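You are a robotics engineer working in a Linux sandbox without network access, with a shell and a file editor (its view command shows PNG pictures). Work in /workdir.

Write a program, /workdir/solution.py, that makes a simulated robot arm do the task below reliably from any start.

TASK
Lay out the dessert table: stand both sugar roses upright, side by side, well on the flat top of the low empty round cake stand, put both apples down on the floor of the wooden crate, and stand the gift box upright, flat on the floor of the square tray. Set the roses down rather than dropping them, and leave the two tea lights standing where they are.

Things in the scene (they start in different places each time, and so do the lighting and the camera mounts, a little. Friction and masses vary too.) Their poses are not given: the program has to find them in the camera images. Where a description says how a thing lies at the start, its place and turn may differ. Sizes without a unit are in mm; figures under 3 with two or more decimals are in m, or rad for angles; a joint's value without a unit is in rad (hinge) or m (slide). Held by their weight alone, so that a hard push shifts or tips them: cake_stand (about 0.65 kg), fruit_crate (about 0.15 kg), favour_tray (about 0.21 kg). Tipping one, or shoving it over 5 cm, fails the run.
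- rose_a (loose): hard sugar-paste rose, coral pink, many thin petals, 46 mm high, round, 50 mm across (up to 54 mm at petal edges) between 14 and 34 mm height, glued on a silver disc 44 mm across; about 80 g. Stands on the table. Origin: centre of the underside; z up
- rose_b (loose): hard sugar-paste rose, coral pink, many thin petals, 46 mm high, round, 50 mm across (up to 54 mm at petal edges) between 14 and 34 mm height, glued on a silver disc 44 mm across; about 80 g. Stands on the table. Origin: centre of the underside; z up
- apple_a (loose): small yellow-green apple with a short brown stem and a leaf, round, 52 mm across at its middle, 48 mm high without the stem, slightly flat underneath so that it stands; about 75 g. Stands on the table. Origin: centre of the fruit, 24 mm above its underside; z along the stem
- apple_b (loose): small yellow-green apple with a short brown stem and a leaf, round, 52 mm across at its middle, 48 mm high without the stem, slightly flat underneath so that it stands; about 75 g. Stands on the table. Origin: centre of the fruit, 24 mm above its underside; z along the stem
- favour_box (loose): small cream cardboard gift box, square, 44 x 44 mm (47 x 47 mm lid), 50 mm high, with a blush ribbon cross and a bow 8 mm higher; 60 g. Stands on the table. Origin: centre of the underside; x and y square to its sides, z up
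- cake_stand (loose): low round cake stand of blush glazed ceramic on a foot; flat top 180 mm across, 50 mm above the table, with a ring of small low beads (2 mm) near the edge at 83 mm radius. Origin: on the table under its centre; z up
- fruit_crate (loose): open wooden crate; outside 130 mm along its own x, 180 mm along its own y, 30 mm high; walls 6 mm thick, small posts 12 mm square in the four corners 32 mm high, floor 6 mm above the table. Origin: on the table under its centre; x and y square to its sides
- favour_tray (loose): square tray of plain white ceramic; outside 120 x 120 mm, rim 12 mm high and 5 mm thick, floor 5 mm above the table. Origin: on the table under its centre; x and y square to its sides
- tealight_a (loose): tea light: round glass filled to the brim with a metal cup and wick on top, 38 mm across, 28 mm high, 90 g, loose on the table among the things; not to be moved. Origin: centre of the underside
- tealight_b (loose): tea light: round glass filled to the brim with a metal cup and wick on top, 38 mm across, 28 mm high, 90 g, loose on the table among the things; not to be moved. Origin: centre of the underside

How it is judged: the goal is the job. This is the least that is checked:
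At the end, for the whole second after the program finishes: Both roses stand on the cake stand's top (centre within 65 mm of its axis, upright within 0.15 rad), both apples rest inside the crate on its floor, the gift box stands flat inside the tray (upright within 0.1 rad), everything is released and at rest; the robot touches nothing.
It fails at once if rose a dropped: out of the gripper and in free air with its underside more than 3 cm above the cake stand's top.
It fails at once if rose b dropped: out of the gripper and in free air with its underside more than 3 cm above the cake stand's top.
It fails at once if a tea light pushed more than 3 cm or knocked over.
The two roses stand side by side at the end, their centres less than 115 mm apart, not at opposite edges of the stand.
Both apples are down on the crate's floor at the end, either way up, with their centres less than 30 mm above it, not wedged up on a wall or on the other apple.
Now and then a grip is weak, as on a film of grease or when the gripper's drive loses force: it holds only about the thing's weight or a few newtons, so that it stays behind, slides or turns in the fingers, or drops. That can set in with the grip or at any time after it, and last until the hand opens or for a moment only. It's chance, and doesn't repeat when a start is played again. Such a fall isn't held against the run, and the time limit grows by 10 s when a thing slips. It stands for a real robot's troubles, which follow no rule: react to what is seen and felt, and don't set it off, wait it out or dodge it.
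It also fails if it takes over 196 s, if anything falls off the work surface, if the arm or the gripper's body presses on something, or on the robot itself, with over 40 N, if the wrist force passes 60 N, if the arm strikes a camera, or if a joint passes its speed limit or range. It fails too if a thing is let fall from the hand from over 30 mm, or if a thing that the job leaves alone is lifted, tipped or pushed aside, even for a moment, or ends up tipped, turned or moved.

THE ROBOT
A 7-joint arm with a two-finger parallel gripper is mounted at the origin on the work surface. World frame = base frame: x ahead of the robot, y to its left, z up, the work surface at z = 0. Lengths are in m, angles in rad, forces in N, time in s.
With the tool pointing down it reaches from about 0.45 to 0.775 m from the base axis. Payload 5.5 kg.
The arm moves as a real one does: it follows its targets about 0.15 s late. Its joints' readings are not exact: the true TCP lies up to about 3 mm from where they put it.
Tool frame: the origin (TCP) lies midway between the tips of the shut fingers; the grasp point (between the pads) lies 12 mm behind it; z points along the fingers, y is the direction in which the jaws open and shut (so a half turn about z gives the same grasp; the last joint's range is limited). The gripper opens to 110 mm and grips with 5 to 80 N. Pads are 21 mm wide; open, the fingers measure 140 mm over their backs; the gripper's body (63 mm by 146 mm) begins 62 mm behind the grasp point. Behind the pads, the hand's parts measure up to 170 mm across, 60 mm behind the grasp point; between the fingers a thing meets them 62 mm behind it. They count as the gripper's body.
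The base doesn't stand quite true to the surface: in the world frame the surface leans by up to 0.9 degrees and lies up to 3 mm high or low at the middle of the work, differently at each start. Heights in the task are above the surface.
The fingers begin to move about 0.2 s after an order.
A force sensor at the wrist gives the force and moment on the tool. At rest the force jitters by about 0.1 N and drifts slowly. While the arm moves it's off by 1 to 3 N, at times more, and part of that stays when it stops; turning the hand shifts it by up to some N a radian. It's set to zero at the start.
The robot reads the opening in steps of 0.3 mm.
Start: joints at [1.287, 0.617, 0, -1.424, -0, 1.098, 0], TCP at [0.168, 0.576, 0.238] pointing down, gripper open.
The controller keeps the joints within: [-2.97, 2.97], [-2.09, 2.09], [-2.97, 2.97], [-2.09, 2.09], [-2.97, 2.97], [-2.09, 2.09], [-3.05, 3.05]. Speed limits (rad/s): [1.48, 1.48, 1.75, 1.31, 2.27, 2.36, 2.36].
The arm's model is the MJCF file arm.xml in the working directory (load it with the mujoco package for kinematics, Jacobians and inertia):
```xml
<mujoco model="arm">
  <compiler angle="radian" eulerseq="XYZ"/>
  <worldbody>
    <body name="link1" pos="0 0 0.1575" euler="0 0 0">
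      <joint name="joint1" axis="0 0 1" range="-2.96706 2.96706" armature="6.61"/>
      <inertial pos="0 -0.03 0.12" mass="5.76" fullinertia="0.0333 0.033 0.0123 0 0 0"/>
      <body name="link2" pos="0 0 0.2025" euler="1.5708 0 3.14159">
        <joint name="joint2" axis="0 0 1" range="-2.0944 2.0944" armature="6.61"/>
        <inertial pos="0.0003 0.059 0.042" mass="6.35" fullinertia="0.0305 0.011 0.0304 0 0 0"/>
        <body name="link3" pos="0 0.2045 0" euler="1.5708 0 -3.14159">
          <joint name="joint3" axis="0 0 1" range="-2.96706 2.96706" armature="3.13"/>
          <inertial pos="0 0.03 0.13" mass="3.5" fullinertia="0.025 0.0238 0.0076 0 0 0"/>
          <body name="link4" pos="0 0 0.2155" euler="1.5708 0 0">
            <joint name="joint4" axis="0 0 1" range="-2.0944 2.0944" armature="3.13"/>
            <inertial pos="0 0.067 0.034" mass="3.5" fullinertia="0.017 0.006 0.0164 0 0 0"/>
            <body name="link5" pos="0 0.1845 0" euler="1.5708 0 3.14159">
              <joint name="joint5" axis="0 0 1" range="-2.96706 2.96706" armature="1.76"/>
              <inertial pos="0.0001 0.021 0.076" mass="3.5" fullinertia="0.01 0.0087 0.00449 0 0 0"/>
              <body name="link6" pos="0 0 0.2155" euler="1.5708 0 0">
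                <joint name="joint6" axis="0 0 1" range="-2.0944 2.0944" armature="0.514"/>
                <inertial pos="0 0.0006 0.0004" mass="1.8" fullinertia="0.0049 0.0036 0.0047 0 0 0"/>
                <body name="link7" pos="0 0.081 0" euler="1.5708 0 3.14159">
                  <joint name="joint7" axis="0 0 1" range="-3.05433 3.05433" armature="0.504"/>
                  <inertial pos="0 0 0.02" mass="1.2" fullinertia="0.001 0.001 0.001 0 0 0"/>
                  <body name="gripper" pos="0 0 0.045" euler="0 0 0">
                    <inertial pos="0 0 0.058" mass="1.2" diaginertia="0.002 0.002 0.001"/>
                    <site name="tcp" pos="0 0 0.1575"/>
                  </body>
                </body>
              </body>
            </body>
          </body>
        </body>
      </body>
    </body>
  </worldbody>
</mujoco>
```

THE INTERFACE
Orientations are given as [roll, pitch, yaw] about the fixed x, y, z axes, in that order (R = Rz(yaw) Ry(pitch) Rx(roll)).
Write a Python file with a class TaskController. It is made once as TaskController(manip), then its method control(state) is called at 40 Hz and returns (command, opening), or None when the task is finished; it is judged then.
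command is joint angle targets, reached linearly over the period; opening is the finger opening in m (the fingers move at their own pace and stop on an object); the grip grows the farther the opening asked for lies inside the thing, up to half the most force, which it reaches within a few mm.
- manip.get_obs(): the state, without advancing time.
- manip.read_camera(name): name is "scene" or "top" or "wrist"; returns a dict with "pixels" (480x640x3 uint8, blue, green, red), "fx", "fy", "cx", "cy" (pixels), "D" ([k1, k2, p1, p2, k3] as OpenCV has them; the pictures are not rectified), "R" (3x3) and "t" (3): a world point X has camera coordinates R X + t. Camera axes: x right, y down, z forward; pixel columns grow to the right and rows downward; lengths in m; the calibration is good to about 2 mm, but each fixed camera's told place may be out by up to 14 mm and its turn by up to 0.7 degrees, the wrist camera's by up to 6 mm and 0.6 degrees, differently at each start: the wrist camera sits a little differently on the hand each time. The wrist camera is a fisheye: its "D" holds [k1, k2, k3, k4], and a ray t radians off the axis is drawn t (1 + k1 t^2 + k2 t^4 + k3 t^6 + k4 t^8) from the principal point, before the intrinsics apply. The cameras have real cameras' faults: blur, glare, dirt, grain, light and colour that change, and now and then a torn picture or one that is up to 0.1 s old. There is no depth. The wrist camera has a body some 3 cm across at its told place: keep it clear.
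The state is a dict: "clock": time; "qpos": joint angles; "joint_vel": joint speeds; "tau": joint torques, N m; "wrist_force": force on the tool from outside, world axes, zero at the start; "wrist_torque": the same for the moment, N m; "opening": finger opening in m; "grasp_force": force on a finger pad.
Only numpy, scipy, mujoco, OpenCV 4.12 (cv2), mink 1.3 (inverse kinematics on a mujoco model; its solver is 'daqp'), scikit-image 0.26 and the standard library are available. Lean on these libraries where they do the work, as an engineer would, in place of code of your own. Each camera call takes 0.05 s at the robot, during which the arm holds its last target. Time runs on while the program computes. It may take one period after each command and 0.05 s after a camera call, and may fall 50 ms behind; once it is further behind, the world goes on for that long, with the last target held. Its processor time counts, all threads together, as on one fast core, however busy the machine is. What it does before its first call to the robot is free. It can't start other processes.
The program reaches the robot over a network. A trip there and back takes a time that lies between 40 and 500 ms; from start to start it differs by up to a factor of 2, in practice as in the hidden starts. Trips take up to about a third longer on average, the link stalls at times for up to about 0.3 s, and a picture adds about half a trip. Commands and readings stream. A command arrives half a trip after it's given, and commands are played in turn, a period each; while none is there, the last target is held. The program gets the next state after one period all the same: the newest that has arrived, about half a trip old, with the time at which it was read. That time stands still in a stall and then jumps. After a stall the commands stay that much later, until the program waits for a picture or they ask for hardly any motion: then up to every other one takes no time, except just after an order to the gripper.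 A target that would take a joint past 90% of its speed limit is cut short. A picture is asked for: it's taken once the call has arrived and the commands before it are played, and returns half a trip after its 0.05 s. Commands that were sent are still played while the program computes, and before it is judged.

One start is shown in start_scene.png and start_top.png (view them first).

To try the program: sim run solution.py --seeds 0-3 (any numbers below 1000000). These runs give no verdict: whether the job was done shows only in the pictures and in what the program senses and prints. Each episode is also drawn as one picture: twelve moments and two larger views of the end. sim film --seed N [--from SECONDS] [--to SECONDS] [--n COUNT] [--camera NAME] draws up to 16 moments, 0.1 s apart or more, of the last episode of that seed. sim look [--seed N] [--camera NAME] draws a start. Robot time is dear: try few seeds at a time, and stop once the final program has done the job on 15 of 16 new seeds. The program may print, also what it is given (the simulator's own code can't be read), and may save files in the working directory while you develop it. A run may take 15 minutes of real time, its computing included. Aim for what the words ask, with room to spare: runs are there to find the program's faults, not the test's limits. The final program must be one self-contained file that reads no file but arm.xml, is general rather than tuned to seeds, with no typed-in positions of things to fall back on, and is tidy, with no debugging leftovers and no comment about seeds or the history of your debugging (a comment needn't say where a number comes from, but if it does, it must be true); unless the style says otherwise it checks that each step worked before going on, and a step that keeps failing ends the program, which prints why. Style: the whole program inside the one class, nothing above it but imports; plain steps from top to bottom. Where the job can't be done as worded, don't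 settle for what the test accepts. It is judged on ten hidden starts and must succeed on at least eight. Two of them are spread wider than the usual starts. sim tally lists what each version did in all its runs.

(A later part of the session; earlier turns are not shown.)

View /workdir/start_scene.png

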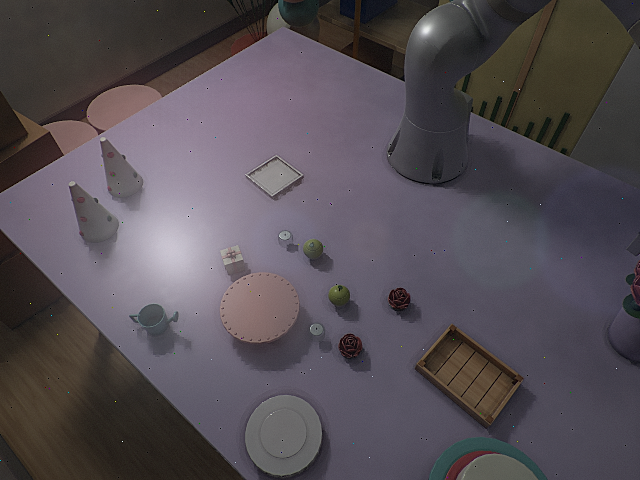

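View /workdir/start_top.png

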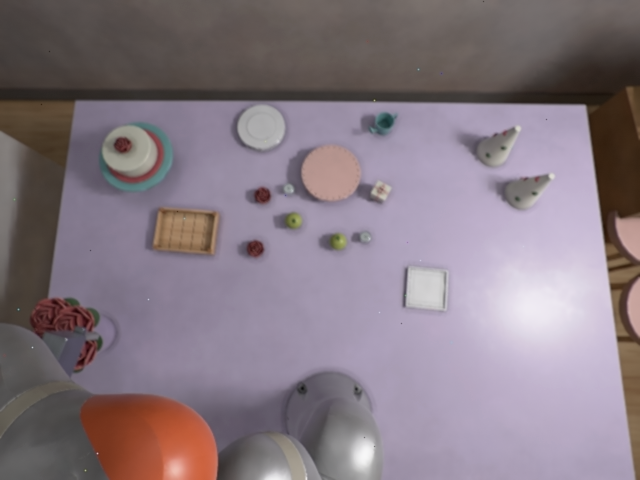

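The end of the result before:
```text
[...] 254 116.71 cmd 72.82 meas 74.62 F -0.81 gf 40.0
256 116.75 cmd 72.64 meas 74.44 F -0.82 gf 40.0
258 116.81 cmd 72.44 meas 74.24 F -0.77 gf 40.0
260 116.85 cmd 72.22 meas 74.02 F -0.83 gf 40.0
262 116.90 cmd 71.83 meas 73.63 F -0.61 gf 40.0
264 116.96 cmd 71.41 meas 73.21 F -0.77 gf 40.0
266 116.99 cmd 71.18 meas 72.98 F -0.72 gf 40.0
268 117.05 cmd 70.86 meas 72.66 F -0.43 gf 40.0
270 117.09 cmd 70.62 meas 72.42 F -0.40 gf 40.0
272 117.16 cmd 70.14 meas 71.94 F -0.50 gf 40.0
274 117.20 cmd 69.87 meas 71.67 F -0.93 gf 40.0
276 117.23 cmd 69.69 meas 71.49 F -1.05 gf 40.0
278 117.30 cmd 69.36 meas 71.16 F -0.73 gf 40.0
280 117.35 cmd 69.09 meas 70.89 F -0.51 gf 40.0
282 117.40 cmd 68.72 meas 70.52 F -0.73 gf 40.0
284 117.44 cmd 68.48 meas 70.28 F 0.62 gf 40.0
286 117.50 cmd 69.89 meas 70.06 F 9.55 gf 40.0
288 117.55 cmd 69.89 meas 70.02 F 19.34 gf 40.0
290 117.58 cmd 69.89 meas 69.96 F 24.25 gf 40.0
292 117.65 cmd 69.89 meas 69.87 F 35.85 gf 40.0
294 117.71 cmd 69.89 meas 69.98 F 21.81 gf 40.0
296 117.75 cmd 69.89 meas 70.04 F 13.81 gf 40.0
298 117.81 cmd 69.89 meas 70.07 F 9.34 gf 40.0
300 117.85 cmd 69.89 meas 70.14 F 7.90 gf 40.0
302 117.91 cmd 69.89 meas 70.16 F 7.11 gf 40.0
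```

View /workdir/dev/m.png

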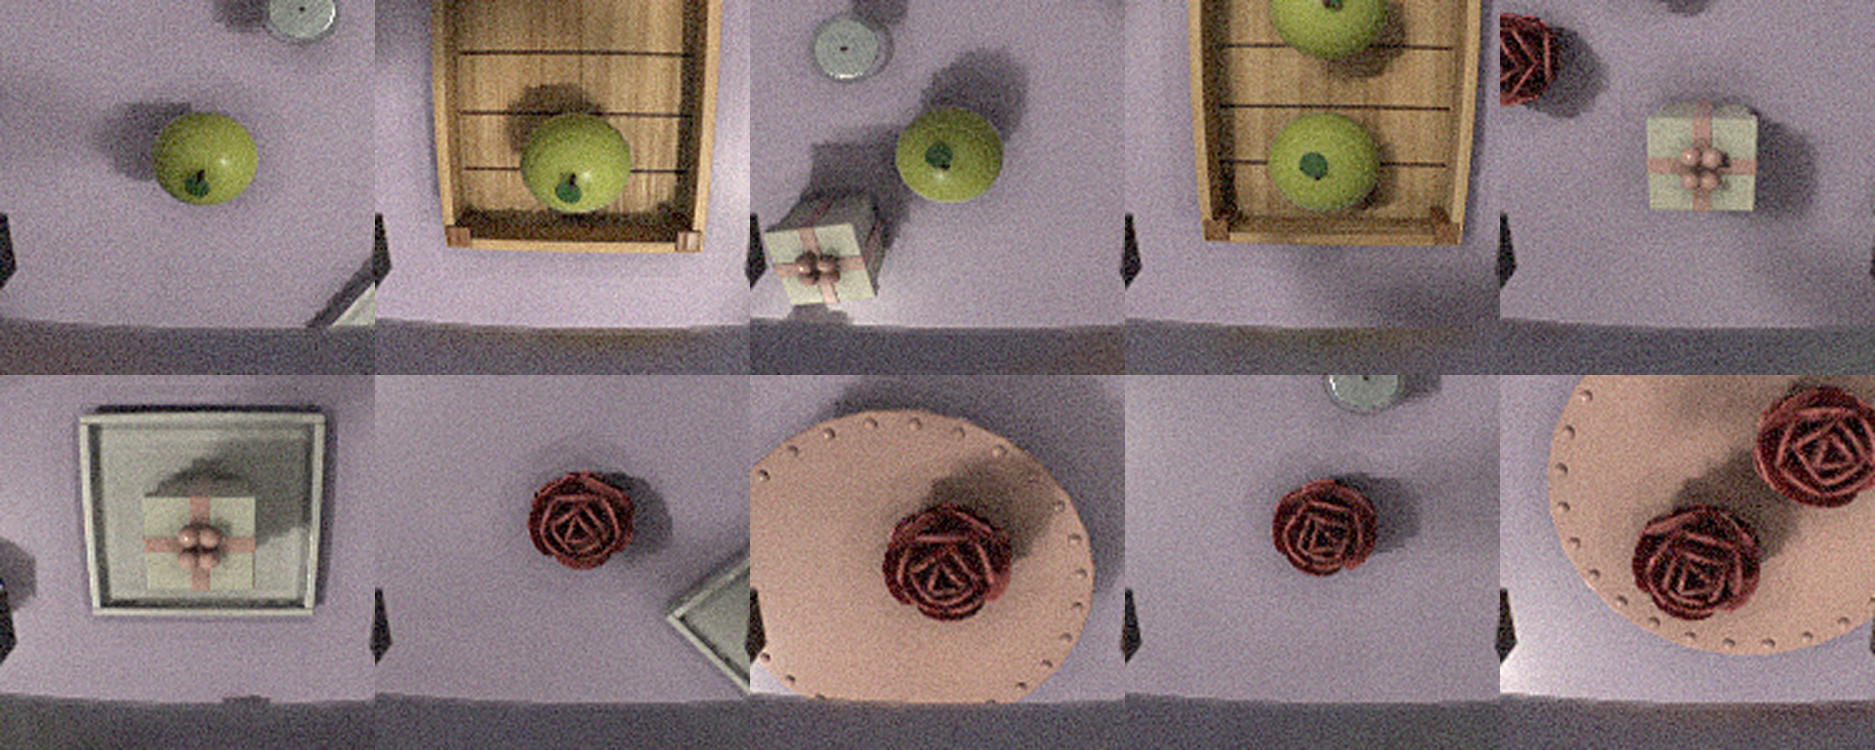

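```bash
cd /workdir; cat > dev/g.py <<'EOF'
import sys,pickle,glob,cv2,numpy as np
sys.path.insert(0,'.')
from solution import TaskController as T
np.set_printoptions(precision=3,suppress=True,linewidth=170)
f=sorted(glob.glob('dev/data/r_*'))[-1]
rec,log,ev,ce,pl,th=pickle.load(open(f,'rb')); c=T(None)
last=0;lo=0
for st,q,op,tag,pose in log:
    if st['clock']<83 and (abs(st['grasp_force']-last)>1 or (st['grasp_force']>1 and abs(st['opening']-lo)>2e-4)):
        print('%.2f %s cmd %.1f w %.1f gf %.1f z %.0f Fz %.1f'%(st['clock'],tag,op*1e3,st['opening']*1e3,st['grasp_force'],pose[2]*1e3,st['wrist_force'][2])); last=st['grasp_force']; lo=st['opening']
# bouquet by space carving on red
V=[]
for n,sh,st,q in rec[:2]+rec[8:10]+rec[-2:]:
    V.append(c.make_view(sh,*c.hand_at(q),0.11))
r0,_=pickle.load(open(sorted(glob.glob('dev/old/*'))[0],'rb'))
X=np.mgrid[0:0.45:0.01,0.4:0.85:0.01,0.05:0.4:0.01].reshape(3,-1).T
ok=np.ones(len(X),bool)
for i in (2,5,10):
    sh=r0[i][1]
    if r0[i][0]=='wrist':
        v=c.make_view(sh,*c.hand_at(r0[i][3]),0.11); p=c.project(v,X)
    else: p=cv2.projectPoints(X,cv2.Rodrigues(sh['R'])[0],sh['t'],np.array([[sh['fx'],0,sh['cx']],[0,sh['fy'],sh['cy']],[0,0,1]]),sh['D'])[0][:,0]
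    im=cv2.GaussianBlur(sh['pixels'].astype('f4'),(0,0),2); red=np.log(im[...,2]+4)-np.log(im[...,1]+4)>0.25
    p=np.clip(p.round().astype(int),0,[639,479]); ok&=red[p[:,1],p[:,0]]
print(X[ok].min(0),X[ok].max(0),X[ok].mean(0))
EOF
python dev/g.py
```

```text
19.78 pick cmd 38.0 w 50.7 gf 14.8 z 22 Fz 0.1
19.80 pick cmd 38.0 w 50.1 gf 40.1 z 22 Fz 0.3
32.55 rel cmd 65.0 w 50.4 gf 11.2 z 32 Fz 8.4
32.58 rel cmd 66.0 w 51.0 gf 1.7 z 32 Fz 2.6
32.58 rel cmd 67.0 w 51.2 gf 1.1 z 32 Fz 1.5
32.61 rel cmd 68.0 w 52.1 gf 0.0 z 32 Fz 0.0
41.90 pick cmd 38.0 w 50.7 gf 18.3 z 22 Fz 0.5
41.94 pick cmd 38.0 w 50.1 gf 40.0 z 22 Fz 0.4
43.00 carry cmd 38.0 w 50.4 gf 30.2 z 22 Fz -1.7
43.03 carry cmd 38.0 w 50.4 gf 24.6 z 22 Fz -1.3
43.08 carry cmd 38.0 w 50.4 gf 23.3 z 22 Fz -0.9
59.22 down cmd 38.0 w 50.1 gf 40.0 z 27 Fz 1.0
60.58 rel cmd 64.0 w 50.1 gf 12.2 z 26 Fz 9.9
60.60 rel cmd 65.0 w 50.7 gf 0.5 z 26 Fz 1.8
69.04 pick cmd 33.0 w 44.0 gf 40.0 z 33 Fz 0.6
71.53 carry cmd 33.0 w 44.0 gf 17.1 z 70 Fz -1.7
71.55 carry cmd 33.0 w 44.0 gf 12.4 z 70 Fz 0.8
71.58 carry cmd 33.0 w 44.0 gf 10.1 z 70 Fz -0.3
71.67 carry cmd 33.0 w 44.0 gf 9.1 z 70 Fz -0.4
77.40 rel cmd 57.3 w 44.0 gf 40.0 z 32 Fz 0.8
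77.42 rel cmd 58.2 w 44.2 gf 0.2 z 32 Fz -0.1
[0.11 0.54 0.05] [0.3  0.84 0.3 ] [0.2   0.709 0.173]
```

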